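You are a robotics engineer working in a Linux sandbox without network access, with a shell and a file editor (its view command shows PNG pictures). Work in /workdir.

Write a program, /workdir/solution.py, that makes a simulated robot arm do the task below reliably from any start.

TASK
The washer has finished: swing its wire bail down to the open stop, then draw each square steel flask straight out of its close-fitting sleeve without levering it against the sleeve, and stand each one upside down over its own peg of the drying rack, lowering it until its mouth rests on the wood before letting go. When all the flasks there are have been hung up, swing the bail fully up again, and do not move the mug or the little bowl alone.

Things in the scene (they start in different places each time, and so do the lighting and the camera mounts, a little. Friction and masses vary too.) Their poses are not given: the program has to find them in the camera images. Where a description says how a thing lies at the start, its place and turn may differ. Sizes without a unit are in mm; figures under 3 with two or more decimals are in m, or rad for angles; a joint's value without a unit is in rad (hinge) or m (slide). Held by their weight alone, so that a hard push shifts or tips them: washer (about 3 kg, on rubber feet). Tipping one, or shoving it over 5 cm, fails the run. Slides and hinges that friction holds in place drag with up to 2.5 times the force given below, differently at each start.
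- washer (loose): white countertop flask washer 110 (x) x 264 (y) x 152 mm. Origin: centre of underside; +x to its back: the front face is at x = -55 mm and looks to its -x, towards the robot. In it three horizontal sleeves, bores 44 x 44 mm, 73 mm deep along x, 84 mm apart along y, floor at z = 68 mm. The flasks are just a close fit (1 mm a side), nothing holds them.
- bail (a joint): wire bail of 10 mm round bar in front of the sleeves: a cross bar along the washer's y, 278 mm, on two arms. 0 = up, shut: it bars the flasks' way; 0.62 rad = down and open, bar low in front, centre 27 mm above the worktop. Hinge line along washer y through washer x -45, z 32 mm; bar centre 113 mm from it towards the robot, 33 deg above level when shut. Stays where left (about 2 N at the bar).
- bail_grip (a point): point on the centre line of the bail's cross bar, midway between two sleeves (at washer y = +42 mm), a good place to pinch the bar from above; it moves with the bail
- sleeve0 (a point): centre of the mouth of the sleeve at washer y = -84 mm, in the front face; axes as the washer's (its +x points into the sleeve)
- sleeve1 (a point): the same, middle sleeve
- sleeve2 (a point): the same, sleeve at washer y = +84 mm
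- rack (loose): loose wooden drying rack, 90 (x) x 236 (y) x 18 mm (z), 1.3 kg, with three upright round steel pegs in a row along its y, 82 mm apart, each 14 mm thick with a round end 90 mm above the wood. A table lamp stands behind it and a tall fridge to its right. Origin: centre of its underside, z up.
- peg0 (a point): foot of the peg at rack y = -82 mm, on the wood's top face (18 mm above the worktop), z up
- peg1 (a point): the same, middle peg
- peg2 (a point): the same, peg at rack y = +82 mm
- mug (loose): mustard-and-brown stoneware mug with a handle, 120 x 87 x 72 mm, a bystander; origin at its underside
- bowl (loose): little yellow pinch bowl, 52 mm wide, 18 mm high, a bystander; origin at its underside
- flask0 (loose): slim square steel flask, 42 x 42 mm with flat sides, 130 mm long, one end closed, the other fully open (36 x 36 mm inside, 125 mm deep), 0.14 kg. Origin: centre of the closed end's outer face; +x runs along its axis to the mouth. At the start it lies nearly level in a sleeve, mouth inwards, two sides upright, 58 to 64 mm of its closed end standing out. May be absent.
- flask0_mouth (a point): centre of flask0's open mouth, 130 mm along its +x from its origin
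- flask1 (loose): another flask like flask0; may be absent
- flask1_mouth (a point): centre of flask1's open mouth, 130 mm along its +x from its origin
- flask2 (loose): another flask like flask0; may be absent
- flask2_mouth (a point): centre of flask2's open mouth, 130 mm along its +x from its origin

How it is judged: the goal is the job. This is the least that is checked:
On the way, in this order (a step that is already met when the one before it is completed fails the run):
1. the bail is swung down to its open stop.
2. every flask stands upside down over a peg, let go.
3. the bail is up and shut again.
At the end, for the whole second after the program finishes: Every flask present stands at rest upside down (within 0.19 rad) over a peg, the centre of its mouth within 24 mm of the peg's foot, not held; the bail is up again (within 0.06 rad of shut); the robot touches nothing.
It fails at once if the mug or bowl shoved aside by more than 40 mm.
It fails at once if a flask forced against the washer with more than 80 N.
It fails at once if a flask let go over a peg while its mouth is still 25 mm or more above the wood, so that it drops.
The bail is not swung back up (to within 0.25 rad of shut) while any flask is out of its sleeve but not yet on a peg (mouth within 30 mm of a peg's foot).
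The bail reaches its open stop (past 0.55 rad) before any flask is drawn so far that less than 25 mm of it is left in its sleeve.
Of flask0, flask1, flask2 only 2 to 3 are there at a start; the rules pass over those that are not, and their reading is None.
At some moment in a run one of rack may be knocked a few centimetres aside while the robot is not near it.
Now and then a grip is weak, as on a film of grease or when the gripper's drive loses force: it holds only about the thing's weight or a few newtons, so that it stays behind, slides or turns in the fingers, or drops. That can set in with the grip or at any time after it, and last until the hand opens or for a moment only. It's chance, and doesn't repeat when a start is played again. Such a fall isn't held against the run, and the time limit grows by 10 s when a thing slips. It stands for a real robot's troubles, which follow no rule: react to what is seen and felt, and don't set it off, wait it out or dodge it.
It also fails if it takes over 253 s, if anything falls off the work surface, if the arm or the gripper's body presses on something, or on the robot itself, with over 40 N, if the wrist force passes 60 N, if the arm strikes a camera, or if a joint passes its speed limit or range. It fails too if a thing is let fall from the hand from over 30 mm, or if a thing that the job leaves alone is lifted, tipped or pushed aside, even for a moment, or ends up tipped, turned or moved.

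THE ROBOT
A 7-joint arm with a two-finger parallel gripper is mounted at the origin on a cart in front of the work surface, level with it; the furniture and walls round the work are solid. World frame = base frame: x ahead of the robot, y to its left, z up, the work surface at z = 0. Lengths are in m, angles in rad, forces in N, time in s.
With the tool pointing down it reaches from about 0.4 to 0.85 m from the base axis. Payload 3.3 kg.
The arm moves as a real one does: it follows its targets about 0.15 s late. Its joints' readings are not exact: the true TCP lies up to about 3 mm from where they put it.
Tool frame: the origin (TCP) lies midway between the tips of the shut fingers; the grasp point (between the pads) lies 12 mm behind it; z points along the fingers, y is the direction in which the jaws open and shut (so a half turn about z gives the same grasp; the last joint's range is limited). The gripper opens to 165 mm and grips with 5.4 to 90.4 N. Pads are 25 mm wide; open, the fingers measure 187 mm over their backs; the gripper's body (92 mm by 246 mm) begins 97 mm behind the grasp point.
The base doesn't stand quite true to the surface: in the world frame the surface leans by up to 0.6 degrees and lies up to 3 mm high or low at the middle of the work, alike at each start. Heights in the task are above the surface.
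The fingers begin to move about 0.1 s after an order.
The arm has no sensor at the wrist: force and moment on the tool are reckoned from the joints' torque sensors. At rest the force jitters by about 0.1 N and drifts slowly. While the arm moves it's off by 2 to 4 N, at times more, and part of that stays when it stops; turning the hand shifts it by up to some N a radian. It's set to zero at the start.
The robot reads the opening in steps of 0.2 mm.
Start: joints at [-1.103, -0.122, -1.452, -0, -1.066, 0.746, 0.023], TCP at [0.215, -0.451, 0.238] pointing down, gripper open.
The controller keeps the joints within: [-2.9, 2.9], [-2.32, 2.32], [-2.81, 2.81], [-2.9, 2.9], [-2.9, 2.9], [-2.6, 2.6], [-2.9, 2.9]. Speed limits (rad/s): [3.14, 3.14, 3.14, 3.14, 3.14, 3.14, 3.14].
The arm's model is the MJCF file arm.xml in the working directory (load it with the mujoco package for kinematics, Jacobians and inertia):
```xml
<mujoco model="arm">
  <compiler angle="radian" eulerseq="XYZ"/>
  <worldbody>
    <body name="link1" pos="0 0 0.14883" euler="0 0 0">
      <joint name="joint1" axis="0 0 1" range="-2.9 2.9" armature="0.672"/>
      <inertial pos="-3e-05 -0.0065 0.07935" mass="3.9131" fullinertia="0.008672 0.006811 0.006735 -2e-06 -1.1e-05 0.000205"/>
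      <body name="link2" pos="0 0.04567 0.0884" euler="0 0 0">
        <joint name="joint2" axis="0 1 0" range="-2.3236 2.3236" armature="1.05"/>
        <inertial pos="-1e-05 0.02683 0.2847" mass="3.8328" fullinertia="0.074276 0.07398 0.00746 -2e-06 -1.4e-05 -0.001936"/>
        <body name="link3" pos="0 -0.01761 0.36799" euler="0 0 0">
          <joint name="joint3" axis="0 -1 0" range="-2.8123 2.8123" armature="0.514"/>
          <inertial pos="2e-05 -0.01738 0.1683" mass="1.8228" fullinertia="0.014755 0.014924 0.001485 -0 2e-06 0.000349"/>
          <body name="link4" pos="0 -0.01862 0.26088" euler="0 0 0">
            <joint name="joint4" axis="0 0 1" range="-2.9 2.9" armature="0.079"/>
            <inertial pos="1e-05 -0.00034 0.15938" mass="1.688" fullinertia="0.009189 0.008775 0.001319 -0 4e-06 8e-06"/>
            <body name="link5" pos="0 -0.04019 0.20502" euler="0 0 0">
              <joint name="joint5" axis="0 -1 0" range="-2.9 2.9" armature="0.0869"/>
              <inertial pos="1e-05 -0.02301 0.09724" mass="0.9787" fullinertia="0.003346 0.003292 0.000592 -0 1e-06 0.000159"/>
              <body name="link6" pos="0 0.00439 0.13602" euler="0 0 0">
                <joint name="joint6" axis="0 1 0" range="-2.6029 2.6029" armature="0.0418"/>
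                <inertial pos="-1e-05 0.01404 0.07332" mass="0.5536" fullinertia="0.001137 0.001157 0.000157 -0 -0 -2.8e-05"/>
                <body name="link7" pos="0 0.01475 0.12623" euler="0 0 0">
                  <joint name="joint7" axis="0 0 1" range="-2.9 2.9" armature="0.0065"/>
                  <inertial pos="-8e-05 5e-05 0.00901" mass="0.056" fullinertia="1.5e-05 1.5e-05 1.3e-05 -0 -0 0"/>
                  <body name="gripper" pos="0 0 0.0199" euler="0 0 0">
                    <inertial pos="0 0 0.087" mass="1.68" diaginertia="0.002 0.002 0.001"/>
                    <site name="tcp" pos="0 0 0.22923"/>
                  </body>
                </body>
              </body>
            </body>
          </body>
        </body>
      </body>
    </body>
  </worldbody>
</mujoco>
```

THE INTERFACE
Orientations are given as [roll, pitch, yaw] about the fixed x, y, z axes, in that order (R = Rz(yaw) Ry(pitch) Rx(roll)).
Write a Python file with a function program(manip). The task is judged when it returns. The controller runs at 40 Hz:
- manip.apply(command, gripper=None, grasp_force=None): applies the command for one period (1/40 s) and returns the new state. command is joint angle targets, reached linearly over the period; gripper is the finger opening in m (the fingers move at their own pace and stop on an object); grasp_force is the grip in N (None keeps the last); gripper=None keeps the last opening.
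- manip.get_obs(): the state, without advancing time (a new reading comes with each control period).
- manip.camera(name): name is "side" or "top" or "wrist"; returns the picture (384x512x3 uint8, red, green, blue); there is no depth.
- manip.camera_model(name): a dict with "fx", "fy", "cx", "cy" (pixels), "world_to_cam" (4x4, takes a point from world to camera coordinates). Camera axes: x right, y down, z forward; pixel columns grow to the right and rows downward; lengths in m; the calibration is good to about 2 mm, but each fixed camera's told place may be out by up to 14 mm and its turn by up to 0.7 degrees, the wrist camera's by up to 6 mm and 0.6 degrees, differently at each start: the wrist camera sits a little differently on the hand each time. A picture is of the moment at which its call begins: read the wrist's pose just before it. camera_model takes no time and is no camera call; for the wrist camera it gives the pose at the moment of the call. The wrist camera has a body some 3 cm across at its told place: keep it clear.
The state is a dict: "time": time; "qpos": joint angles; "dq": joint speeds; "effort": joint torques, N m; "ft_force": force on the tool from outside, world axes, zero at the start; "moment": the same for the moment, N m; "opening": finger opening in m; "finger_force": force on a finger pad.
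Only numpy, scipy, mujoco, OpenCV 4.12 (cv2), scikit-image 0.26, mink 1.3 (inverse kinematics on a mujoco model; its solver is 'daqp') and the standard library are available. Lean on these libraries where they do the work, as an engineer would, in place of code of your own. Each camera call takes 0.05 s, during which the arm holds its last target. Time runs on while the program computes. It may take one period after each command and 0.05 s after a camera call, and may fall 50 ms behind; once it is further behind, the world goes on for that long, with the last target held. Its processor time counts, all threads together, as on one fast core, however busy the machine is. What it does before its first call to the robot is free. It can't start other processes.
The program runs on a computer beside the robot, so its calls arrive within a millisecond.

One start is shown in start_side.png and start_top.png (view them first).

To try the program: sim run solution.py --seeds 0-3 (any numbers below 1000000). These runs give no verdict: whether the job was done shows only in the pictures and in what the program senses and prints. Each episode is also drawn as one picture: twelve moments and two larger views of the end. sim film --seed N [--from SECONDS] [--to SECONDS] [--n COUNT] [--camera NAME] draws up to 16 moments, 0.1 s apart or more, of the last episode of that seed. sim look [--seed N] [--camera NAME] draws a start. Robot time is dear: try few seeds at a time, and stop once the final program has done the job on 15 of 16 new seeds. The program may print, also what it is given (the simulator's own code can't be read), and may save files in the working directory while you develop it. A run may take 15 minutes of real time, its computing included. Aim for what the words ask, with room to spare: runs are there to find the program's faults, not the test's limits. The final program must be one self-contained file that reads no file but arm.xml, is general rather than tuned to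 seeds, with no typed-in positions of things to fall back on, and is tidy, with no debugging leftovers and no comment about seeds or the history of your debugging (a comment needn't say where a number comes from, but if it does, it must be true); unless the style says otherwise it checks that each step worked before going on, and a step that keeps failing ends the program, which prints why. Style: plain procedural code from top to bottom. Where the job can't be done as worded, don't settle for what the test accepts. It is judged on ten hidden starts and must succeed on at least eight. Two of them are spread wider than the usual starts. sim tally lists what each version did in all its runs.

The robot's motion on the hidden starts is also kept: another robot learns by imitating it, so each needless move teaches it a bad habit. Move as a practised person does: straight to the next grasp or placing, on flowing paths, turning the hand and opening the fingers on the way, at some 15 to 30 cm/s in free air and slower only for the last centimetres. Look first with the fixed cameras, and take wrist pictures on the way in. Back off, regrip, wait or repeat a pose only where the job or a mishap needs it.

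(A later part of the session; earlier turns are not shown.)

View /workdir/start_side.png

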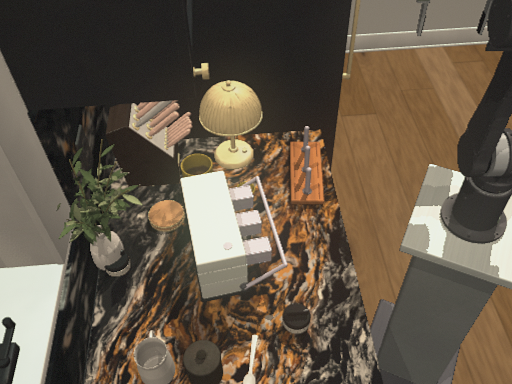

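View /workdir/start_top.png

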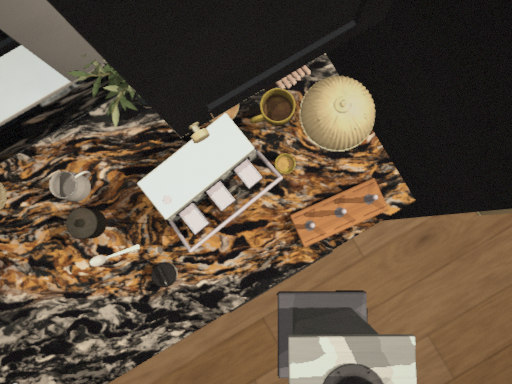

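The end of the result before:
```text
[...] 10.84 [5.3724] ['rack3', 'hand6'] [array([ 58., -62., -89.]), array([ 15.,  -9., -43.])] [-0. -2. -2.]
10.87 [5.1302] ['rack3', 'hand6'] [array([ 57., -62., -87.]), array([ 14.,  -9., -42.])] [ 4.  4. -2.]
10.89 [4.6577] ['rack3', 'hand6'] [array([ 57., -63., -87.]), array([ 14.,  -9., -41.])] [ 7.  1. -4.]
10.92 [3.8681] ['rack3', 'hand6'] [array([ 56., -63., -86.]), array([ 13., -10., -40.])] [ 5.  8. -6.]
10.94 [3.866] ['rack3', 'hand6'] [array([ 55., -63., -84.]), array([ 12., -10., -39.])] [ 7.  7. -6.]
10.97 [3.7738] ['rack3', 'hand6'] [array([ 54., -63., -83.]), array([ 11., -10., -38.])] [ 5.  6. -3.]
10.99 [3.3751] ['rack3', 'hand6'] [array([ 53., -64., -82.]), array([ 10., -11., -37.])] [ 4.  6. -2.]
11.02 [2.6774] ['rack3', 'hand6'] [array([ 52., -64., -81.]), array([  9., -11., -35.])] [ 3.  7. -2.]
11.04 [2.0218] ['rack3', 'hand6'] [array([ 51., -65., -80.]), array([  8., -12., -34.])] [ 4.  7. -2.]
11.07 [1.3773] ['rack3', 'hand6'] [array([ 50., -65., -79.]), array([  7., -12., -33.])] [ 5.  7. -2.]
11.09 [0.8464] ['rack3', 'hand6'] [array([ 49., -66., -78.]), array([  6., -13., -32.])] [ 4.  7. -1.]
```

```bash
cd /workdir && cat > /tmp/e.py <<'E'
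import sys;sys.path.insert(0,'/workdir/dev');from ed import *
P='/workdir/solution.py'
rep(P,'''def drawn_back(s, pose, distance):
    return pose - np.r_[distance * s.pose["washer"][:3, 0], 0, 0, 0]


''','')
rep(P,'''def droop(end):''','''def drawn_back(s, pose, distance):
    """A hand pose moved away from the washer, along its sleeves."""
    return pose - np.r_[distance * s.pose["washer"][:3, 0], 0, 0, 0]


def droop(end):''')
rep(P,'''def clear_route(s, head, tail, grip=None):''','''def roomiest(s, poses):
    """Of these hand poses, the one that leaves the hand and its flask most room."""
    arrange(s, FLASK_WIDTH)
    return poses[crowding(s, poses, s.grip)[0].argmin()]


def clear_route(s, head, tail, grip=None):''')
rep(P,'''        head.append(s.hand + np.r_[s.pose["washer"][:3, :3] @ (-0.012, 0, 0.07), 0, 0.1, 0])
''','''        rising = roomiest(s, [drawn_back(s, s.hand, way) + 0.02 * UP for way in (0.012, 0.006, 0)])
        head.append(rising + [0, 0, 0.05, 0, 0.1, 0])
''')
rep(P,'''        drawn = move(s, [drawn_back(s, s.hand, sleeve_depth(s) + 0.012)], speed=0.08, departure=0.03)
''','''        out = roomiest(s, [drawn_back(s, s.hand, sleeve_depth(s) + gap) for gap in (0.012, 0.009, 0.006)])
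        drawn = move(s, [out], speed=0.08, departure=0.03)
''')
rep(P,"timed(arc, speed=0.12, arrival=0.03), unit","timed(arc, speed=0.12, arrival=0.014, creep=0.003), unit")
rep(P,'''poses[:-14], onward''','''poses[:-20], onward''')
rep(P,'''[*poses[-14:], *[poses[-1]] * 6], onward''','''[*poses[-20:], *[poses[-1]] * 6], onward''')
E
python /tmp/e.py; python - <<'E'
import sys;sys.path.insert(0,'dev')
from show import *
for i,d in enumerate(ds):
    s=S.start(Fake(startpics(d)));S.survey(s);W,R=s.pose['washer'],s.pose['rack']
    print(i,W[:2,3],'%.0f'%np.degrees(S.heading(W)),R[:2,3],'%.0f'%np.degrees(S.heading(R)),'pegs in washer frame',[(S.moved(np.linalg.inv(W),S.peg_point(s,p))[:2]*1000).round().astype(int).tolist() for p in range(3)], 'uv',(W[:2,3]@[[.866,-.5],[.5,.866]]),(R[:2,3]@[[.866,-.5],[.5,.866]]))
E
```

```text
0 [0.493  0.3493] 27 [0.4948 0.0401] 17 pegs in washer frame [[-151, -358], [-137, -277], [-123, -196]] uv [0.6016 0.056 ] [ 0.4485 -0.2126]
1 [0.5159 0.3883] 55 [0.4737 0.1472] 52 pegs in washer frame [[-226, -185], [-222, -103], [-218, -22]] uv [0.6409 0.0784] [ 0.4838 -0.1093]
2 [0.5656 0.3638] 36 [0.5052 0.024 ] 39 pegs in washer frame [[-243, -323], [-247, -241], [-251, -159]] uv [0.6717 0.0323] [ 0.4495 -0.2318]
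3 [0.5393 0.3878] 33 [0.4857 0.0792] 48 pegs in washer frame [[-190, -310], [-212, -231], [-233, -152]] uv [0.6609 0.0662] [ 0.4602 -0.1743]
4 [0.5264 0.4088] 47 [0.51   0.0919] -11 pegs in washer frame [[-312, -249], [-243, -205], [-173, -161]] uv [0.6603 0.0908] [ 0.4876 -0.1754]
5 [0.4741 0.3305] 23 [0.5043 0.0384] 9 pegs in washer frame [[-109, -359], [-88, -280], [-68, -201]] uv [0.5758 0.0491] [ 0.456  -0.2189]
6 [0.5333 0.3109] 19 [0.471  0.0168] 38 pegs in washer frame [[-126, -336], [-153, -259], [-180, -181]] uv [0.6173 0.0026] [ 0.4162 -0.221 ]
7 [0.5495 0.3264] 6 [0.4862 0.0414] 52 pegs in washer frame [[-36, -334], [-94, -276], [-153, -219]] uv [0.6391 0.0079] [ 0.4418 -0.2073]
8 [0.5795 0.393 ] 27 [0.4752 0.0112] 20 pegs in washer frame [[-276, -375], [-266, -293], [-256, -212]] uv [0.6984 0.0506] [ 0.4172 -0.2279]
9 [0.5185 0.3627] 29 [0.4712 0.0372] 24 pegs in washer frame [[-205, -344], [-199, -262], [-192, -180]] uv [0.6303 0.0549] [ 0.4266 -0.2034]
10 [0.4741 0.3176] 16 [0.5359 0.0349] 29 pegs in washer frame [[1, -369], [-18, -289], [-36, -209]] uv [0.5694 0.038 ] [ 0.4815 -0.2377]
11 [0.5432 0.3666] 36 [0.4832 0.0627] 45 pegs in washer frame [[-217, -290], [-228, -209], [-240, -128]] uv [0.6537 0.0459] [ 0.4498 -0.1873]
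12 [0.5631 0.3846] 41 [0.4723 0.112 ] -9 pegs in washer frame [[-310, -200], [-247, -147], [-185, -93]] uv [0.68   0.0515] [ 0.465  -0.1391]
13 [0.5792 0.3584] 42 [0.4237 0.1371] 35 pegs in washer frame [[-272, -143], [-263, -62], [-254, 20]] uv [0.6808 0.0208] [ 0.4355 -0.0931]
14 [0.4649 0.357 ] 49 [0.4947 0.1106] -63 pegs in washer frame [[-242, -154], [-166, -185], [-90, -215]] uv [0.5811 0.0767] [ 0.4837 -0.1516]
15 [0.5544 0.3804] 20 [0.4511 0.133 ] 49 pegs in washer frame [[-139, -270], [-180, -199], [-221, -127]] uv [0.6702 0.0522] [ 0.4572 -0.1104]
```

```bash
cd /workdir && cat > dev/dry3.py <<'E'
from dry2 import *
sv=S.survey;ms=S.map_surroundings
def layout(k):
    r=np.random.default_rng(k);uv=np.array([[.866,.5],[-.5,.866]])
    while 1:
        W=S.frame(np.r_[r.uniform([.54,-.03],[.73,.12])@uv,0],(0,0,np.radians(30+r.uniform(-38,38))))
        R=S.frame(np.r_[r.uniform([.40,-.26],[.52,-.06])@uv,0],(0,0,np.radians(r.uniform(-90,90))))
        P=S.moved(R,np.array([(x,y,0) for x in np.linspace(-.045,.045,4) for y in np.linspace(-.118,.118,12)]));Q=S.moved(np.linalg.inv(W),P);U=P[:,:2]@uv.T
        if ((Q[:,0]>-.172)&(Q[:,0]<.07)&(abs(Q[:,1])<.155)).any() or U[:,0].min()<.335 or U[:,1].min()<-.37 or np.linalg.norm(P[:,:2]-[.68,.053],axis=1).min()<.075: continue
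        return W,R,[[0,1,2],[0,1,2],[0,1],[0,2],[1,2]][r.integers(5)]
def go(k):
    W,R,sl=layout(k)
    def survey(s):
        S.map_surroundings=ms;p=sv(s);S.map_surroundings=lambda *a:None
        s.pose['washer'],s.pose['rack']=W,R;s.sleeves={i:S.FLASK_END_X for i in sl};return p
    S.survey=survey
    return run(ds[2],'%d W%s %.0f R%s %.0f %s'%(k,W[:2,3].round(2),np.degrees(S.heading(W)),R[:2,3].round(2),np.degrees(S.heading(R)),len(sl)))
if __name__=='__main__':
    for k in range(int(sys.argv[1]),int(sys.argv[2])): go(k)
E
nproc; for a in 0 15 30 45; do python dev/dry3.py $a $((a+15)) > /tmp/d$a.txt 2>&1 & done; wait; cat /tmp/d0.txt /tmp/d15.txt /tmp/d30.txt /tmp/d45.txt | sed 's/np.float64//g'
```

```text
4
0 W[0.6  0.39] 50 R[0.48 0.1 ] 51 3 Done T38.9 v 1.5 j7 -2.0 0.1 gap -0.012 (10.2, ('world26', 'hand1')) err 0.0000 elbow 0.46 u 0.55 ['p0 t53 h160', 'p1 t45 h130', 'p2 t45 h140']
1 W[0.5  0.42] 3 R[0.54 0.09] -14 3 Done T43.9 v 2.1 j7 -1.6 2.1 gap 0.003 (6.6, ('world0', 'hand5')) err 0.0000 elbow 0.46 u 0.61 ['p0 t45 h133', 'p1 t45 h123', 'p2 t37 h123']
2 W[0.47 0.41] 37 R[0.52 0.09] -55 2 Done T31.1 v 2.3 j7 -1.6 1.4 gap 0.003 (6.4, ('world0', 'hand5')) err 0.0000 elbow 0.46 u 0.58 ['p0 t45 h117', 'p2 t45 h127']
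3 W[0.61 0.35] 65 R[0.48 0.12] 85 2 Done T29.0 v 2.0 j7 -2.7 0.1 gap -0.086 (10.5, ('world26', 'hand1')) err 0.0000 elbow 0.46 u 0.57 ['p2 t61 h135', 'p0 t53 h135']
4 W[0.53 0.36] 30 R[0.54 0.09] -50 3 Done T42.0 v 2.3 j7 -1.5 2.6 gap -0.028 (25.4, ('world26', 'hand1')) err 0.0001 elbow 0.44 u 0.55 ['p0 t45 h120', 'p2 t37 h-150', 'p1 t37 h120']
5 W[0.53 0.42] 9 R[0.48 0.18] -87 2 Done T31.5 v 2.0 j7 -1.5 2.0 gap 0.003 (6.6, ('world0', 'hand5')) err 0.0000 elbow 0.46 u 0.60 ['p0 t45 h-91', 'p2 t37 h129']
6 W[0.57 0.39] 0 R[0.55 0.05] -11 3 Done T44.6 v 2.1 j7 -2.0 2.1 gap 0.003 (6.6, ('world0', 'hand5')) err 0.0000 elbow 0.46 u 0.62 ['p0 t45 h140', 'p2 t37 h120', 'p1 t45 h160']
7 W[0.5 0.4] 41 R[0.54 0.04] 7 2 Done T31.2 v 2.3 j7 -2.0 1.1 gap 0.003 (6.3, ('world0', 'hand5')) err 0.0000 elbow 0.46 u 0.54 ['p0 t45 h151', 'p2 t45 h131']
8 W[0.5  0.38] 58 R[0.39 0.14] 40 2 Done T28.8 v 1.6 j7 -2.1 0.1 gap 0.003 (6.4, ('world0', 'hand5')) err 0.0000 elbow 0.46 u 0.48 ['p0 t45 h128', 'p1 t53 h138']
9 W[0.43 0.38] 2 R[0.46 0.05] 22 2 Done T33.1 v 2.0 j7 -1.4 2.1 gap 0.003 (6.6, ('world0', 'hand5')) err 0.0000 elbow 0.46 u 0.49 ['p0 t45 h122', 'p1 t45 h122']
10 W[0.54 0.41] -5 R[0.52 0.06] -13 2 Done T33.2 v 2.0 j7 -1.5 2.0 gap 0.003 (6.6, ('world0', 'hand5')) err 0.0000 elbow 0.46 u 0.61 ['p0 t45 h125', 'p2 t45 h125']
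11 W[0.54 0.44] 3 R[0.53 0.04] -10 2 Done T33.1 v 2.1 j7 -1.6 1.9 gap 0.003 (6.7, ('world0', 'hand5')) err 0.0000 elbow 0.46 u 0.62 ['p0 t45 h133', 'p2 t45 h123']
12 W[0.42 0.37] 41 R[0.53 0.1 ] -51 2 Done T33.2 v 2.4 j7 -1.4 2.6 gap -0.02 (26.4, ('world26', 'hand1')) err 0.0002 elbow 0.42 u 0.49 ['p0 t45 h131', 'p2 t37 h-149']
13 W[0.53 0.44] -6 R[0.44 0.18] -69 2 Done T31.8 v 1.6 j7 -0.3 2.0 gap 0.003 (6.9, ('world0', 'hand5')) err 0.0000 elbow 0.46 u 0.57 ['p0 t45 h-96', 'p2 t45 h-126']
14 W[0.55 0.41] 28 R[0.46 0.14] -79 3 Done T42.0 v 2.4 j7 -1.8 1.5 gap 0.003 (6.5, ('world0', 'hand5')) err 0.0001 elbow 0.45 u 0.57 ['p2 t37 h128', 'p1 t45 h168', 'p0 t45 h158']
15 W[0.5  0.42] -7 R[0.53 0.1 ] -48 3 Done T44.2 v 2.0 j7 -1.5 2.0 gap 0.003 (6.7, ('world0', 'hand5')) err 0.0000 elbow 0.46 u 0.61 ['p2 t45 h133', 'p1 t45 h-127', 'p0 t45 h-137']
16 W[0.59 0.44] 31 R[0.52 0.07] -28 3 Done T41.8 v 2.2 j7 -1.4 1.9 gap 0.003 (6.5, ('world0', 'hand5')) err 0.0000 elbow 0.46 u 0.60 ['p0 t45 h111', 'p2 t45 h131', 'p1 t37 h-129']
17 W[0.55 0.37] 10 R[0.45 0.07] 53 2 Done T31.7 v 2.1 j7 -1.4 1.8 gap 0.003 (6.5, ('world0', 'hand5')) err 0.0000 elbow 0.46 u 0.54 ['p0 t45 h120', 'p2 t45 h-100']
18 W[0.55 0.38] 28 R[0.46 0.04] 43 2 Done T31.0 v 2.2 j7 -1.5 1.5 gap 0.003 (6.3, ('world0', 'hand5')) err 0.0000 elbow 0.46 u 0.51 ['p0 t45 h128', 'p1 t45 h118']
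19 W[0.48 0.4 ] 13 R[0.45 0.03] 39 2 Done T32.8 v 2.1 j7 -1.6 1.9 gap 0.003 (6.5, ('world0', 'hand5')) err 0.0000 elbow 0.46 u 0.50 ['p0 t45 h133', 'p1 t45 h123']
20 W[0.49 0.35] -3 R[0.55 0.07] 5 2 Done T33.7 v 2.1 j7 -1.9 2.2 gap 0.003 (6.5, ('world0', 'hand5')) err 0.0000 elbow 0.46 u 0.58 ['p1 t45 h157', 'p2 t37 h127']
21 W[0.57 0.35] 49 R[0.47 0.09] 32 3 Done T38.0 v 1.6 j7 -2.1 0.1 gap -0.007 (9.3, ('world26', 'hand1')) err 0.0000 elbow 0.46 u 0.50 ['p0 t37 h129', 'p1 t45 h129', 'p2 t45 h139']
22 W[0.56 0.43] -4 R[0.47 0.11] -81 3 Done T43.5 v 2.0 j7 -1.4 1.9 gap 0.003 (6.8, ('world0', 'hand5')) err 0.0000 elbow 0.46 u 0.60 ['p2 t45 h126', 'p1 t45 h-134', 'p0 t45 h-134']
23 W[0.53 0.4 ] -7 R[0.49 0.11] 63 3 Done T44.1 v 2.0 j7 -2.3 2.1 gap 0.003 (6.7, ('world0', 'hand5')) err 0.0000 elbow 0.46 u 0.54 ['p1 t45 h-117', 'p0 t37 h163', 'p2 t45 h143']
24 W[0.58 0.34] 57 R[0.48 0.03] 29 2 Done T28.9 v 1.8 j7 -2.4 0.1 gap -0.046 (9.9, ('world26', 'hand1')) err 0.0000 elbow 0.46 u 0.54 ['p0 t61 h127', 'p1 t45 h117']
25 W[0.48 0.38] 3 R[0.47 0.11] 52 2 Done T32.5 v 2.2 j7 -1.8 2.0 gap 0.003 (6.6, ('world0', 'hand5')) err 0.0000 elbow 0.46 u 0.50 ['p0 t45 h153', 'p2 t45 h-97']
26 W[0.51 0.43] 39 R[0.5  0.05] 2 2 Done T30.5 v 2.2 j7 -1.6 0.6 gap 0.003 (6.4, ('world0', 'hand5')) err 0.0000 elbow 0.46 u 0.53 ['p0 t45 h129', 'p1 t45 h119']
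27 W[0.53 0.4 ] 23 R[0.43 0.09] 47 2 Done T31.1 v 2.3 j7 -1.4 1.5 gap 0.003 (6.5, ('world0', 'hand5')) err 0.0000 elbow 0.46 u 0.51 ['p0 t45 h123', 'p1 t45 h123']
28 W[0.61 0.33] 65 R[0.49 0.03] 4 2 Done T28.9 v 1.9 j7 -2.7 0.0 gap -0.029 (10.5, ('world26', 'hand1')) err 0.0000 elbow 0.47 u 0.52 ['p0 t61 h125', 'p1 t45 h115']
29 W[0.53 0.44] 38 R[0.52 0.05] -42 2 Done T31.2 v 2.2 j7 -1.7 1.2 gap 0.003 (6.4, ('world0', 'hand5')) err 0.0000 elbow 0.46 u 0.55 ['p0 t45 h118', 'p2 t45 h148']
30 W[0.58 0.44] 60 R[0.48 0.07] -10 2 Done T29.3 v 1.6 j7 -2.3 0.1 gap -0.007 (10.7, ('world26', 'hand0')) err 0.0000 elbow 0.46 u 0.56 ['p0 t61 h120', 'p1 t45 h120']
31 W[0.52 0.44] 36 R[0.42 0.1 ] 34 2 Done T30.7 v 2.2 j7 -1.5 1.3 gap 0.003 (6.5, ('world0', 'hand5')) err 0.0000 elbow 0.46 u 0.50 ['p0 t45 h116', 'p1 t45 h126']
32 W[0.59 0.42] 55 R[0.49 0.06] 8 2 Done T29.5 v 1.5 j7 -2.2 0.1 gap -0.007 (10.5, ('world26', 'hand0')) err 0.0000 elbow 0.46 u 0.57 ['p0 t61 h125', 'p1 t45 h125']
33 W[0.61 0.39] 8 R[0.48 0.03] 55 2 Done T31.7 v 2.2 j7 -1.3 1.7 gap 0.003 (6.6, ('world0', 'hand5')) err 0.0000 elbow 0.46 u 0.54 ['p1 t45 h118', 'p2 t45 h128']
34 W[0.48 0.4 ] -1 R[0.44 0.11] 23 3 Done T43.4 v 2.0 j7 -1.4 2.0 gap 0.003 (6.6, ('world0', 'hand5')) err 0.0000 elbow 0.46 u 0.52 ['p0 t45 h119', 'p1 t45 h129', 'p2 t45 h149']
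35 W[0.59 0.33] 49 R[0.5  0.02] 32 3 Done T38.3 v 1.6 j7 -2.2 0.1 gap -0.038 (9.2, ('world26', 'hand1')) err 0.0000 elbow 0.47 u 0.50 ['p0 t37 h149', 'p1 t45 h119', 'p2 t45 h129']
36 W[0.58 0.35] 22 R[0.47 0.1 ] 65 3 Done T41.3 v 2.3 j7 -1.8 1.5 gap 0.003 (6.3, ('world0', 'hand5')) err 0.0000 elbow 0.46 u 0.52 ['p0 t45 h152', 'p1 t45 h132', 'p2 t45 h132']
37 W[0.55 0.4 ] -3 R[0.52 0.07] -9 2 Done T33.1 v 2.0 j7 -1.5 2.1 gap 0.003 (6.6, ('world0', 'hand5')) err 0.0000 elbow 0.46 u 0.60 ['p0 t45 h127', 'p2 t37 h127']
38 W[0.55 0.4 ] 22 R[0.49 0.07] -17 2 Done T31.8 v 2.2 j7 -1.6 1.6 gap 0.003 (6.4, ('world0', 'hand5')) err 0.0000 elbow 0.46 u 0.55 ['p0 t45 h112', 'p2 t45 h152']
39 W[0.55 0.42] 51 R[0.51 0.04] -21 3 Done T38.5 v 1.4 j7 -1.9 0.1 gap 0.003 (6.3, ('world0', 'hand5')) err 0.0000 elbow 0.46 u 0.56 ['p0 t45 h121', 'p1 t37 h111', 'p2 t37 h121']
40 W[0.58 0.31] -4 R[0.49 0.03] 50 3 Done T42.9 v 2.1 j7 -1.7 1.9 gap 0.003 (6.4, ('world0', 'hand5')) err 0.0000 elbow 0.47 u 0.56 ['p0 t45 h136', 'p1 t45 h116', 'p2 t45 h126']
41 W[0.46 0.39] -0 R[0.52 0.07] -19 3 Done T44.3 v 2.0 j7 -1.7 2.2 gap 0.003 (6.6, ('world0', 'hand5')) err 0.0000 elbow 0.46 u 0.56 ['p0 t45 h120', 'p1 t37 h-130', 'p2 t45 h150']
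42 W[0.6  0.34] 27 R[0.47 0.  ] 33 2 Done T31.2 v 2.2 j7 -1.7 1.2 gap 0.003 (6.3, ('world0', 'hand5')) err 0.0000 elbow 0.47 u 0.52 ['p0 t45 h137', 'p1 t45 h117']
43 W[0.6  0.37] 7 R[0.44 0.04] 19 2 Done T31.7 v 2.1 j7 -1.3 1.8 gap 0.003 (6.4, ('world0', 'hand5')) err 0.0000 elbow 0.46 u 0.55 ['p0 t45 h107', 'p1 t45 h117']
44 W[0.55 0.32] 6 R[0.56 0.04] 8 2 Done T33.2 v 2.1 j7 -1.9 2.2 gap 0.003 (6.3, ('world0', 'hand5')) err 0.0000 elbow 0.47 u 0.52 ['p0 t45 h146', 'p2 t45 h-144']
45 W[0.57 0.4 ] 23 R[0.48 0.12] 61 3 Done T41.6 v 2.3 j7 -1.8 1.6 gap 0.003 (6.5, ('world0', 'hand5')) err 0.0000 elbow 0.46 u 0.54 ['p0 t45 h153', 'p1 t45 h133', 'p2 t45 h133']
46 W[0.45 0.34] 39 R[0.5  0.04] -18 3 Done T40.4 v 2.4 j7 -1.8 1.4 gap 0.003 (6.3, ('world0', 'hand5')) err 0.0001 elbow 0.46 u 0.50 ['p0 t45 h119', 'p1 t45 h119', 'p2 t45 h159']
47 W[0.51 0.4 ] 38 R[0.49 0.05] 39 3 Done T40.1 v 2.3 j7 -1.9 1.2 gap 0.003 (6.3, ('world0', 'hand5')) err 0.0001 elbow 0.46 u 0.51 ['p0 t45 h148', 'p1 t45 h118', 'p2 t45 h128']
48 W[0.55 0.38] -3 R[0.54 0.06] -3 3 Done T44.0 v 2.0 j7 -1.7 2.1 gap 0.003 (6.6, ('world0', 'hand5')) err 0.0000 elbow 0.46 u 0.60 ['p0 t45 h137', 'p1 t45 h127', 'p2 t37 h127']
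49 W[0.54 0.45] 31 R[0.4  0.14] 23 3 Done T40.5 v 2.2 j7 -1.4 1.5 gap 0.003 (6.6, ('world0', 'hand5')) err 0.0000 elbow 0.46 u 0.50 ['p0 t45 h121', 'p1 t45 h131', 'p2 t45 h141']
50 W[0.47 0.34] 1 R[ 0.48 -0.  ] 27 2 Done T33.1 v 2.2 j7 -1.7 2.0 gap 0.003 (6.4, ('world0', 'hand5')) err 0.0000 elbow 0.46 u 0.51 ['p0 t45 h131', 'p1 t45 h111']
51 W[0.56 0.42] 24 R[0.44 0.16] 52 3 Done T40.8 v 2.2 j7 -1.4 1.6 gap 0.003 (6.5, ('world0', 'hand5')) err 0.0000 elbow 0.46 u 0.55 ['p0 t45 h124', 'p1 t45 h134', 'p2 t45 h144']
52 W[0.62 0.38] 16 R[0.49 0.07] 31 2 Done T32.0 v 2.2 j7 -1.6 1.6 gap 0.003 (6.5, ('world0', 'hand5')) err 0.0000 elbow 0.46 u 0.57 ['p0 t45 h136', 'p1 t45 h126']
53 W[0.57 0.41] 68 R[0.53 0.07] -36 3 Done T37.3 v 1.9 j7 -2.6 0.1 gap -0.035 (10.5, ('world26', 'hand0')) err 0.0000 elbow 0.46 u 0.58 ['p0 t61 h118', 'p1 t45 h128', 'p2 t45 h128']
54 W[0.48 0.33] -2 R[0.53 0.02] -8 3 Done T44.0 v 2.1 j7 -1.8 2.2 gap 0.003 (6.4, ('world0', 'hand5')) err 0.0000 elbow 0.46 u 0.57 ['p0 t45 h138', 'p1 t45 h118', 'p2 t37 h118']
55 W[0.55 0.44] 9 R[0.45 0.07] 46 2 Done T32.3 v 2.2 j7 -1.4 1.8 gap 0.003 (6.7, ('world0', 'hand5')) err 0.0000 elbow 0.46 u 0.54 ['p0 t45 h119', 'p1 t45 h129']
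56 W[0.48 0.36] 17 R[0.49 0.08] -50 2 Done T32.2 v 2.2 j7 -1.5 2.1 gap 0.003 (6.4, ('world0', 'hand5')) err 0.0000 elbow 0.46 u 0.56 ['p0 t45 h117', 'p2 t37 h127']
57 W[0.5  0.38] 14 R[0.49 0.03] -3 2 Done T32.2 v 2.2 j7 -1.5 1.8 gap 0.003 (6.4, ('world0', 'hand5')) err 0.0000 elbow 0.46 u 0.54 ['p0 t45 h124', 'p1 t45 h114']
58 W[0.61 0.39] 12 R[0.44 0.17] 69 3 Done T41.7 v 2.2 j7 -1.4 1.7 gap 0.003 (6.6, ('world0', 'hand5')) err 0.0000 elbow 0.46 u 0.57 ['p0 t45 h132', 'p1 t45 h132', 'p2 t45 h142']
59 W[0.52 0.38] 40 R[0.44 0.13] 39 3 Done T38.9 v 2.3 j7 -1.7 0.9 gap 0.003 (6.3, ('world0', 'hand5')) err 0.0000 elbow 0.46 u 0.52 ['p0 t53 h130', 'p1 t45 h130', 'p2 t45 h140']
```

```bash
cd /workdir && time sim look --seed 1000 --camera top; ls -la pics | grep -v film | tail -5
```

```text
picture: /workdir/pics/look_2.png
-rw-r--r-- 1 agent agent  364621 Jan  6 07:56 look_2.png
-rw-r--r-- 1 agent agent  687766 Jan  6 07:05 part_0_3.png
-rw-r--r-- 1 agent agent  407294 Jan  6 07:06 part_1_8.png
-rw-r--r-- 1 agent agent  593043 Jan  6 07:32 part_2_4.png
-rw-r--r-- 1 agent agent  553903 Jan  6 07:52 part_3_12.png

real	0m9.004s
user	0m0.123s
sys	0m0.017s
```

```bash
cd /workdir && mkdir -p dev/looks && for n in $(seq 1000 1079); do f=$(sim look --seed $n --camera top | sed 's/picture: //'); mv $f dev/looks/$n.png; done; python -c "
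import cv2;print(cv2.imread('dev/looks/1000.png').shape)"
```

```text
(384, 512, 3)
```

```bash
cd /workdir && cat > dev/t18.py <<'E'
from show import *
out={}
d0=ds[2]
for f in sorted(glob.glob('dev/looks/*.png')):
    img=cv2.imread(f)[:,:,::-1].copy();s=S.start(Fake([dict(cam='top',obs=d0['obs'],model=d0['top_model'],img=img)]));top=S.take_picture(s,'top')
    _,sat,val=top.hsv
    W=S.find_top_face(s,top,(sat<.24)&(val>.55),S.WASHER_BOX);R=S.find_top_face(s,top,top.channels[S.WOOD]*(val>.5),S.RACK_BOX,S.PEG_Y)
    n=f[-8:-4]
    if W is None or R is None: print(n,'NONE',W is None,R is None);continue
    s.pose.update(washer=W,rack=R,side=s.pose['top']);S.loosen(s,'top',[.001]*3+[.001]*3);ok=[]
    for b in ('washer','rack'): S.loosen(s,b,[.02,.02,.0025,.005,.005,.04]);ok.append(round(S.refine(s,[top],b)))
    W,R=s.pose['washer'],s.pose['rack'];sl=list(S.filled_sleeves(s,[top]));out[n]=(W,R,sl)
    L=S.moved(np.linalg.inv(W),(.68,.053,0))
    print(n,ok,sl,'W',(W[:2,3]@[[.866,-.5],[.5,.866]]).round(3),'%.0f'%np.degrees(S.heading(W)),'R',(R[:2,3]@[[.866,-.5],[.5,.866]]).round(3),'%.0f'%np.degrees(S.heading(R)),'lamp',(L[:2]*1000).round(),'peg',[(S.moved(np.linalg.inv(W),S.peg_point(s,p))[:2]*1000).round().astype(int).tolist() for p in (0,2)])
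pickle.dump(out,open('dev/looks/poses.pkl','wb'))
E
python dev/t18.py
```

```text
1000 [19, 22] [0, 1] W [0.667 0.031] 21 R [ 0.389 -0.167] 31 lamp [   1. -329.] peg [[-228, -320], [-257, -159]]
1001 [19, 22] [0, 1] W [0.659 0.03 ] 33 R [ 0.436 -0.142] 26 lamp [ -63. -321.] peg [[-243, -240], [-223, -77]]
1002 [17, 22] [0, 1, 2] W [0.636 0.06 ] 34 R [ 0.398 -0.165] 31 lamp [ -48. -351.] peg [[-260, -287], [-250, -124]]
1003 [19, 27] [0, 1, 2] W [0.685 0.026] 35 R [ 0.412 -0.12 ] 19 lamp [ -95. -314.] peg [[-305, -203], [-261, -45]]
1004 [19, 28] [0, 2] W [0.641 0.031] 30 R [ 0.433 -0.136] 39 lamp [ -25. -325.] peg [[-195, -248], [-220, -86]]
1005 [21, 25] [0, 2] W [ 0.588 -0.012] 44 R [ 0.407 -0.214] 36 lamp [ -41. -280.] peg [[-235, -234], [-213, -71]]
1006 [19, 24] [0, 1] W [0.639 0.011] 13 R [ 0.468 -0.234] 36 lamp [  65. -299.] peg [[-62, -360], [-126, -209]]
1007 [20, 21] [0, 2] W [0.641 0.012] 38 R [ 0.434 -0.166] 9 lamp [ -68. -300.] peg [[-269, -219], [-189, -76]]
1008 [17, 23] [0, 1, 2] W [0.671 0.095] 36 R [ 0.486 -0.109] 37 lamp [ -95. -381.] peg [[-202, -266], [-206, -102]]
1009 [19, 23] [1, 2] W [0.705 0.015] 26 R [ 0.445 -0.208] 19 lamp [ -66. -315.] peg [[-251, -324], [-233, -161]]
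1010 [19, 23] [0, 1, 2] W [0.589 0.05 ] 31 R [ 0.465 -0.246] 22 lamp [  22. -344.] peg [[-139, -375], [-115, -213]]
1011 [20, 26] [0, 1] W [ 0.59  -0.011] 23 R [ 0.445 -0.278] 12 lamp [  61. -277.] peg [[-127, -363], [-95, -202]]
1012 [20, 26] [0, 1, 2] W [0.561 0.051] 20 R [ 0.41  -0.218] 4 lamp [ 113. -331.] peg [[-125, -370], [-81, -212]]
1013 [19, 24] [1, 2] W [0.63  0.013] 26 R [ 0.411 -0.157] 44 lamp [   9. -307.] peg [[-179, -264], [-231, -109]]
1014 [18, 24] [0, 1, 2] W [0.603 0.034] 13 R [ 0.433 -0.217] 16 lamp [ 106. -311.] peg [[-87, -371], [-94, -207]]
1015 [20, 26] [0, 1, 2] W [0.594 0.06 ] 24 R [ 0.454 -0.242] 9 lamp [  59. -349.] peg [[-128, -394], [-87, -236]]
1016 [18, 23] [0, 1, 2] W [0.703 0.04 ] 34 R [ 0.467 -0.238] 29 lamp [-109. -328.] peg [[-259, -344], [-247, -181]]
1017 [18, 24] [0, 1, 2] W [0.659 0.069] 38 R [ 0.445 -0.221] 7 lamp [ -92. -354.] peg [[-294, -329], [-209, -188]]
1018 [21, 25] [0, 1] W [0.674 0.05 ] 18 R [ 0.436 -0.199] 33 lamp [  16. -349.] peg [[-158, -372], [-202, -214]]
1019 [18, 0] [0, 1, 2] W [0.704 0.061] 36 R [ 0.7   -0.055] 115 lamp [-123. -345.] peg [[66, -130], [-96, -100]]
1020 [19, 22] [0, 1] W [0.643 0.049] 57 R [ 0.429 -0.201] 19 lamp [-179. -293.] peg [[-354, -191], [-253, -61]]
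1021 [20, 25] [0, 1] W [0.663 0.098] 46 R [ 0.448 -0.106] 19 lamp [-154. -364.] peg [[-300, -210], [-227, -64]]
1022 [17, 14] [0, 1, 2] W [0.651 0.091] 45 R [ 0.452 -0.05 ] 22 lamp [-131. -363.] peg [[-259, -162], [-197, -10]]
1023 [18, 28] [0, 1, 2] W [0.661 0.045] 43 R [ 0.422 -0.247] 33 lamp [-118. -321.] peg [[-311, -314], [-283, -152]]
1024 [17, 26] [0, 2] W [0.69  0.036] 28 R [ 0.452 -0.188] 40 lamp [ -65. -332.] peg [[-215, -311], [-248, -151]]
1025 [16, 26] [0, 1, 2] W [0.658 0.032] 41 R [ 0.437 -0.257] 30 lamp [-106. -311.] peg [[-291, -320], [-258, -160]]
1026 [21, 27] [0, 2] W [0.554 0.054] 29 R [ 0.406 -0.217] 30 lamp [  69. -346.] peg [[-141, -356], [-144, -192]]
1027 [20, 26] [0, 1, 2] W [0.573 0.007] 35 R [ 0.459 -0.28 ] 9 lamp [  16. -304.] peg [[-175, -350], [-102, -203]]
1028 [19, 25] [0, 1, 2] W [0.704 0.031] 32 R [ 0.463 -0.095] 1 lamp [-102. -321.] peg [[-288, -186], [-203, -45]]
1029 [17, 26] [0, 2] W [0.679 0.024] 34 R [ 0.445 -0.232] 17 lamp [ -84. -314.] peg [[-273, -319], [-226, -162]]
1030 [18, 19] [0, 1, 2] W [0.689 0.061] 28 R [ 0.389 -0.131] 24 lamp [ -63. -357.] peg [[-299, -283], [-288, -119]]
1031 [18, 10] [0, 2] W [0.662 0.017] 34 R [ 0.46  -0.233] -15 lamp [ -66. -308.] peg [[-279, -292], [-157, -183]]
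1032 [17, 24] [0, 1, 2] W [0.653 0.016] 26 R [ 0.473 -0.25 ] 10 lamp [ -18. -312.] peg [[-187, -355], [-140, -198]]
1033 [10, 26] [1, 2] W [0.679 0.099] 51 R [ 0.438 -0.144] 37 lamp [-203. -343.] peg [[-334, -218], [-292, -59]]
1034 [18, 21] [0, 1, 2] W [0.644 0.014] 39 R [ 0.437 -0.167] 6 lamp [ -77. -299.] peg [[-277, -214], [-189, -76]]
1035 [19, 25] [0, 2] W [0.583 0.028] 11 R [ 0.477 -0.246] 8 lamp [ 135. -294.] peg [[-16, -376], [-7, -212]]
1036 [19, 23] [0, 2] W [0.667 0.032] 26 R [ 0.421 -0.154] 32 lamp [ -26. -329.] peg [[-222, -286], [-241, -123]]
1037 [17, 28] [0, 1, 2] W [0.555 0.035] 36 R [ 0.414 -0.25 ] 23 lamp [  27. -333.] peg [[-187, -349], [-152, -189]]
1038 [20, 28] [0, 1, 2] W [0.597 0.009] 14 R [ 0.404 -0.219] 37 lamp [  99. -288.] peg [[-94, -348], [-156, -196]]
1039 [18, 25] [0, 2] W [0.682 0.044] 35 R [ 0.464 -0.232] 4 lamp [ -97. -330.] peg [[-284, -325], [-200, -184]]
1040 [18, 22] [0, 1, 2] W [0.689 0.065] 27 R [ 0.463 -0.21 ] 31 lamp [ -52. -363.] peg [[-203, -370], [-215, -206]]
1041 [19, 20] [0, 1, 2] W [0.583 0.031] 18 R [ 0.408 -0.221] 50 lamp [ 100. -311.] peg [[-75, -353], [-163, -215]]
1042 [20, 27] [0, 1, 2] W [0.666 0.072] 33 R [ 0.458 -0.205] 20 lamp [ -72. -363.] peg [[-243, -344], [-205, -185]]
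1043 [21, 29] [0, 1, 2] W [0.558 0.059] 30 R [ 0.457 -0.231] 11 lamp [  57. -353.] peg [[-129, -367], [-74, -213]]
1044 [17, 26] [0, 2] W [0.676 0.076] 40 R [ 0.475 -0.127] 26 lamp [-121. -355.] peg [[-251, -247], [-212, -87]]
1045 [19, 25] [0, 1, 2] W [0.711 0.042] 25 R [ 0.448 -0.233] 23 lamp [ -65. -343.] peg [[-239, -379], [-235, -215]]
1046 [15, 24] [0, 1, 2] W [0.584 0.005] 8 R [ 0.391 -0.201] 26 lamp [ 140. -267.] peg [[-77, -342], [-128, -186]]
1047 [18, 26] [0, 2] W [0.684 0.04 ] 28 R [ 0.443 -0.108] 50 lamp [ -56. -337.] peg [[-204, -234], [-265, -82]]
1048 [15, 24] [0, 1, 2] W [0.694 0.029] 28 R [ 0.411 -0.166] 21 lamp [ -69. -325.] peg [[-288, -284], [-266, -121]]
1049 [19, 26] [0, 1, 2] W [0.672 0.06 ] 32 R [ 0.458 -0.215] 22 lamp [ -68. -352.] peg [[-236, -350], [-210, -188]]
1050 [20, 25] [1, 2] W [0.655 0.074] 33 R [ 0.41  -0.154] 36 lamp [ -59. -365.] peg [[-253, -296], [-260, -132]]
1051 [20, 27] [0, 1, 2] W [0.573 0.038] 16 R [ 0.433 -0.224] 15 lamp [ 119. -313.] peg [[-78, -369], [-73, -205]]
1052 [19, 24] [0, 2] W [0.674 0.031] 31 R [ 0.452 -0.118] 55 lamp [ -66. -323.] peg [[-192, -219], [-258, -69]]
1053 [19, 26] [0, 1, 2] W [0.632 0.04 ] 33 R [ 0.412 -0.228] 25 lamp [ -34. -333.] peg [[-244, -338], [-222, -175]]
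1054 [17, 28] [0, 1, 2] W [0.677 0.085] 38 R [ 0.384 -0.216] 32 lamp [-115. -366.] peg [[-343, -338], [-324, -175]]
1055 [18, 16] [0, 1, 2] W [0.671 0.035] 27 R [ 0.403 -0.212] 4 lamp [ -37. -332.] peg [[-286, -338], [-221, -187]]
1056 [19, 21] [0, 2] W [0.659 0.045] 40 R [ 0.418 -0.132] 38 lamp [-104. -326.] peg [[-272, -213], [-266, -49]]
1057 [19, 25] [0, 1, 2] W [0.699 0.045] 30 R [ 0.407 -0.212] 28 lamp [ -82. -339.] peg [[-293, -340], [-289, -176]]
1058 [21, 26] [0, 1, 2] W [0.582 0.017] 52 R [ 0.446 -0.244] 21 lamp [ -85. -301.] peg [[-265, -263], [-182, -122]]
1059 [19, 24] [0, 1] W [0.559 0.039] 54 R [ 0.411 -0.26 ] 41 lamp [ -83. -327.] peg [[-274, -293], [-238, -133]]
1060 [20, 28] [0, 2] W [0.619 0.026] 11 R [ 0.47  -0.228] 9 lamp [ 101. -303.] peg [[-61, -370], [-56, -206]]
1061 [20, 29] [0, 1, 2] W [0.652 0.037] 21 R [ 0.459 -0.208] 7 lamp [  17. -333.] peg [[-170, -353], [-132, -194]]
1062 [19, 23] [0, 1, 2] W [0.644 0.044] 33 R [ 0.436 -0.146] 23 lamp [ -48. -336.] peg [[-234, -258], [-204, -97]]
1063 [10, 27] [0, 1, 2] W [0.634 0.116] 53 R [ 0.425 -0.065] 20 lamp [-177. -370.] peg [[-307, -154], [-219, -15]]
1064 [21, 28] [0, 1, 2] W [0.643 0.037] 15 R [ 0.455 -0.235] 41 lamp [  60. -327.] peg [[-73, -385], [-146, -238]]
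1065 [16, 26] [0, 1, 2] W [0.698 0.007] 28 R [ 0.483 -0.203] 8 lamp [ -70. -304.] peg [[-235, -295], [-179, -141]]
1066 [19, 25] [1, 2] W [0.672 0.062] 23 R [ 0.432 -0.168] 36 lamp [ -13. -360.] peg [[-191, -337], [-229, -178]]
1067 [16, 26] [0, 1, 2] W [0.605 0.054] 55 R [ 0.405 -0.196] 30 lamp [-139. -319.] peg [[-322, -215], [-253, -66]]
1068 [20, 26] [1, 2] W [0.671 0.105] 46 R [ 0.477 -0.171] 2 lamp [-167. -367.] peg [[-322, -268], [-207, -150]]
1069 [17, 22] [0, 1, 2] W [0.659 0.035] 23 R [ 0.444 -0.2  ] 28 lamp [  -6. -332.] peg [[-180, -340], [-194, -177]]
1070 [18, 25] [0, 1, 2] W [0.656 0.036] 11 R [ 0.442 -0.2  ] 47 lamp [  68. -326.] peg [[-78, -359], [-174, -226]]
1071 [17, 25] [0, 1, 2] W [0.652 0.103] 44 R [ 0.452 -0.219] 19 lamp [-133. -376.] peg [[-307, -337], [-238, -188]]
1072 [19, 27] [0, 1, 2] W [0.67 0.02] 33 R [ 0.384 -0.179] 23 lamp [ -71. -311.] peg [[-311, -265], [-282, -103]]
1073 [20, 26] [0, 1, 2] W [0.567 0.047] 36 R [ 0.397 -0.252] 27 lamp [  14. -344.] peg [[-211, -362], [-187, -200]]
1074 [17, 25] [1, 2] W [0.679 0.128] 49 R [ 0.467 -0.095] 25 lamp [-200. -377.] peg [[-308, -215], [-241, -66]]
1075 [17, 26] [1, 2] W [0.665 0.103] 44 R [ 0.485 -0.149] -44 lamp [-142. -374.] peg [[-316, -205], [-152, -200]]
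1076 [19, 21] [0, 1] W [0.578 0.08 ] 45 R [ 0.466 -0.218] 8 lamp [ -61. -371.] peg [[-235, -324], [-137, -193]]
1077 [11, 0] [0, 1, 2] W [0.68  0.023] 32 R [0.588 0.021] 30 lamp [ -75. -315.] peg [[-95, -81], [-89, 83]]
1078 [19, 29] [0, 1, 2] W [0.683 0.023] 41 R [ 0.472 -0.107] 61 lamp [-126. -299.] peg [[-204, -166], [-260, -12]]
1079 [20, 26] [0, 1, 2] W [0.692 0.054] 34 R [ 0.428 -0.209] 25 lamp [ -98. -343.] peg [[-293, -327], [-267, -165]]
```

```bash
cd /workdir && python - <<'E'
import sys;sys.path.insert(0,'dev')
from viz import *
sheet([cv2.putText(cv2.resize(cv2.imread(f'dev/looks/{n}.png')[40:320,90:463],None,fx=1.7,fy=1.7,interpolation=cv2.INTER_CUBIC),str(n),(5,25),0,.8,(0,255,0),2) for n in (1019,1077,1031,1033,1063,1022)],'dev/w.png',3)
E
```

View /workdir/dev/w.png

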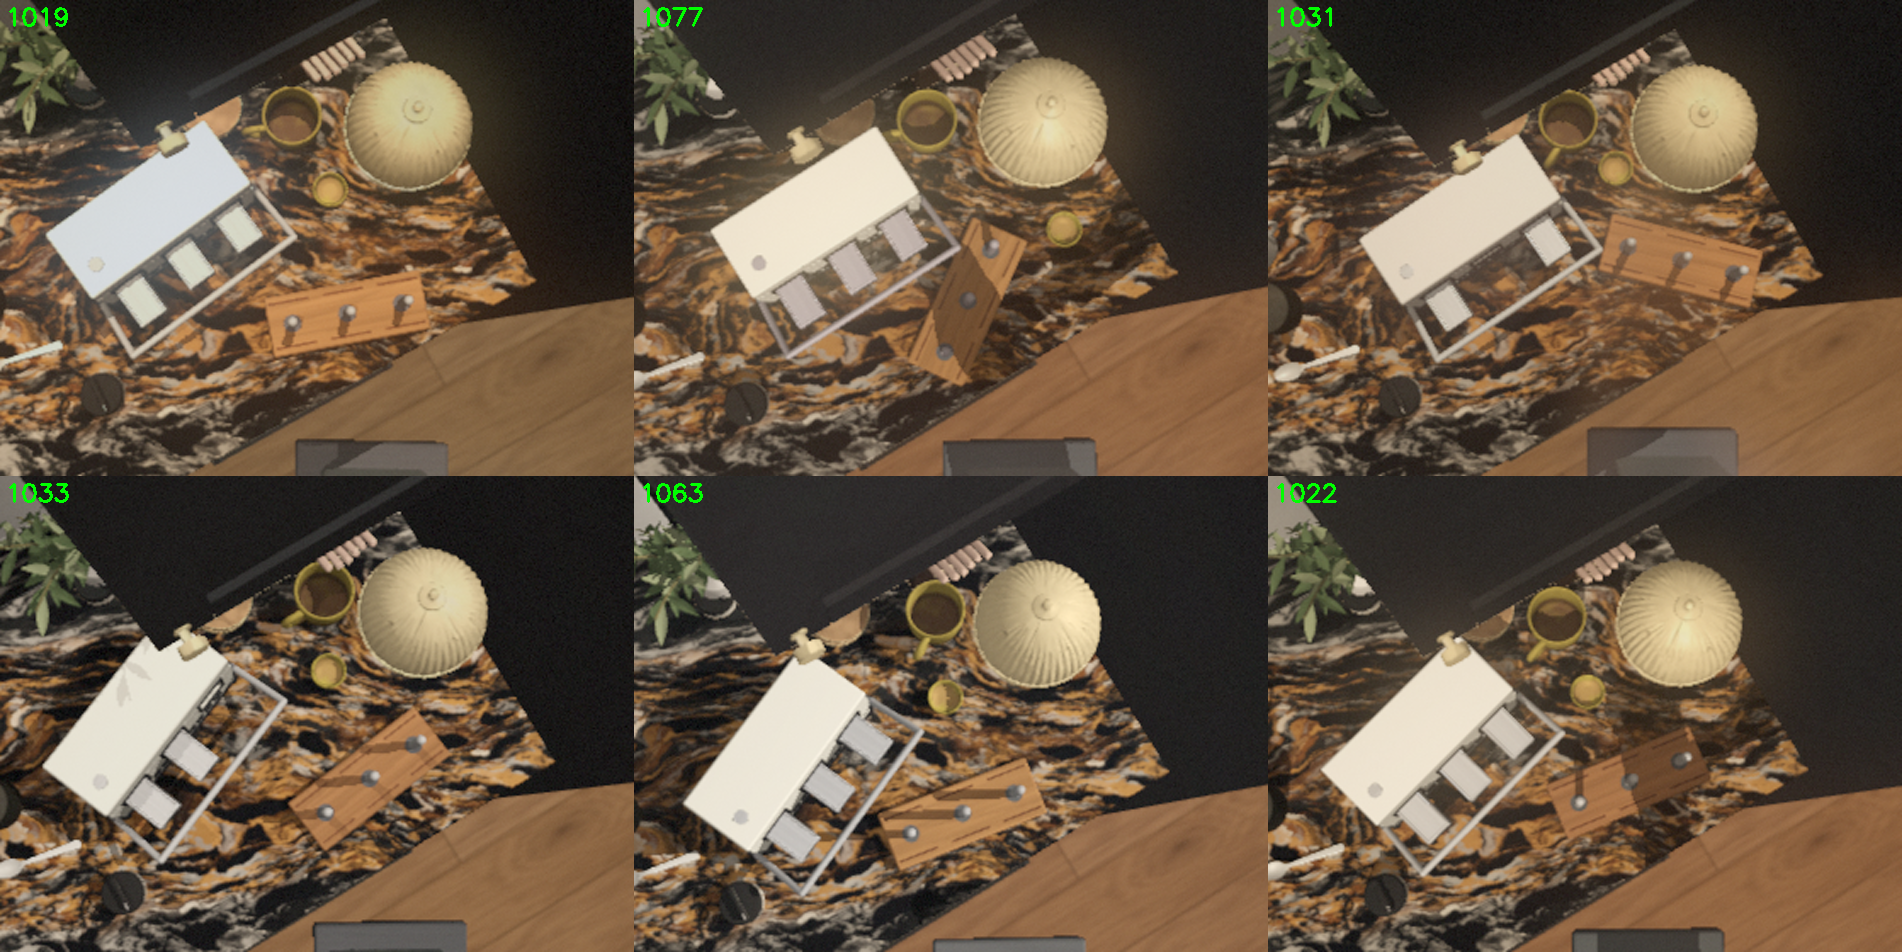

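```bash
cd /workdir && cat > dev/t19.py <<'E'
from show import *
P=pickle.load(open('dev/looks/poses.pkl','rb'));d0=ds[2]
def topview(n):
    img=cv2.imread(f'dev/looks/{n}.png')[:,:,::-1].copy();s=S.start(Fake([dict(cam='top',obs=d0['obs'],model=d0['top_model'],img=img)]));return s,S.take_picture(s,'top')
def pose_from(s,v,a,b):
    e,l=S.rays(s,v,np.array([a,b])/1.7+[90,40]);p=e+l*(.018-e[2])/l[:,2:];return S.frame(np.r_[p.mean(0)[:2],0],(0,0,S.bearing(p[1]-p[0])-np.pi/2))
s,v=topview('1019');P['1019']=(P['1019'][0],pose_from(s,v,(404,303),(293,324)),[0,1,2]);P['1077']=(P['1077'][0],pose_from(s,v,(945-634,351),(990-634,249)),[0,1,2])
if __name__=='__main__':
  rows=[]
  for n,(W,R,sl) in P.items():
    s,v=topview(n);g=np.array([(x,y,.018) for x in (-.03,-.022,.022,.03) for y in np.linspace(-.105,.105,15)]);px=S.project(s,v,S.moved(R,g))
    white=np.median(S.sample(v.image,S.project(s,v,S.moved(W,np.array([(x,y,.152) for x in (-.03,0,.03) for y in np.linspace(-.1,.1,9)])))),0)
    dark=cv2.blur(cv2.erode(cv2.blur(v.image,(3,3)),np.ones((61,61))),(61,61))
    o=[]
    for im in (v.image,np.clip(v.image/white*white.mean(),0,1),np.clip(v.image-dark,0,1),np.clip((v.image-dark)/white*white.mean(),0,1)):
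        h=S.sample(cv2.cvtColor(np.float32(im),cv2.COLOR_RGB2HSV),px);o+=list(np.median(h,0))
    rows.append(o)
    if n in('1019','1077','1031','1022','1055'): print(n,np.array(o).round(2),white.round(2))
  rows=np.array(rows);print(np.percentile(rows,[0,5,50,95,100],axis=0).round(2))
E
python dev/t19.py
```

```text
1019 [29.23  0.58  0.78 28.42  0.59  0.8  30.14  0.61  0.54 29.31  0.63  0.56] [0.84 0.86 0.87]
1022 [26.72  0.57  0.62 26.36  0.5   0.58 27.01  0.62  0.46 27.07  0.57  0.43] [0.93 0.89 0.81]
1031 [27.84  0.56  0.67 28.36  0.49  0.63 27.81  0.62  0.42 28.66  0.56  0.39] [0.89 0.84 0.76]
1055 [26.4   0.59  0.65 23.22  0.56  0.64 26.86  0.63  0.48 24.22  0.6   0.47] [0.84 0.86 0.79]
1077 [28.28  0.55  0.45 27.87  0.49  0.42 30.03  0.6   0.25 30.3   0.54  0.24] [0.94 0.9  0.82]
[[25.12  0.51  0.45 22.31  0.49  0.42 25.77  0.56  0.25 23.44  0.54  0.24]
 [26.24  0.52  0.64 24.42  0.49  0.62 26.49  0.57  0.47 25.22  0.56  0.45]
 [28.24  0.55  0.72 27.67  0.54  0.72 28.83  0.61  0.62 28.22  0.59  0.6 ]
 [30.18  0.58  0.82 29.95  0.59  0.84 30.93  0.64  0.75 30.75  0.63  0.76]
 [31.08  0.59  0.86 31.02  0.59  0.88 31.68  0.65  0.76 31.54  0.64  0.77]]
```

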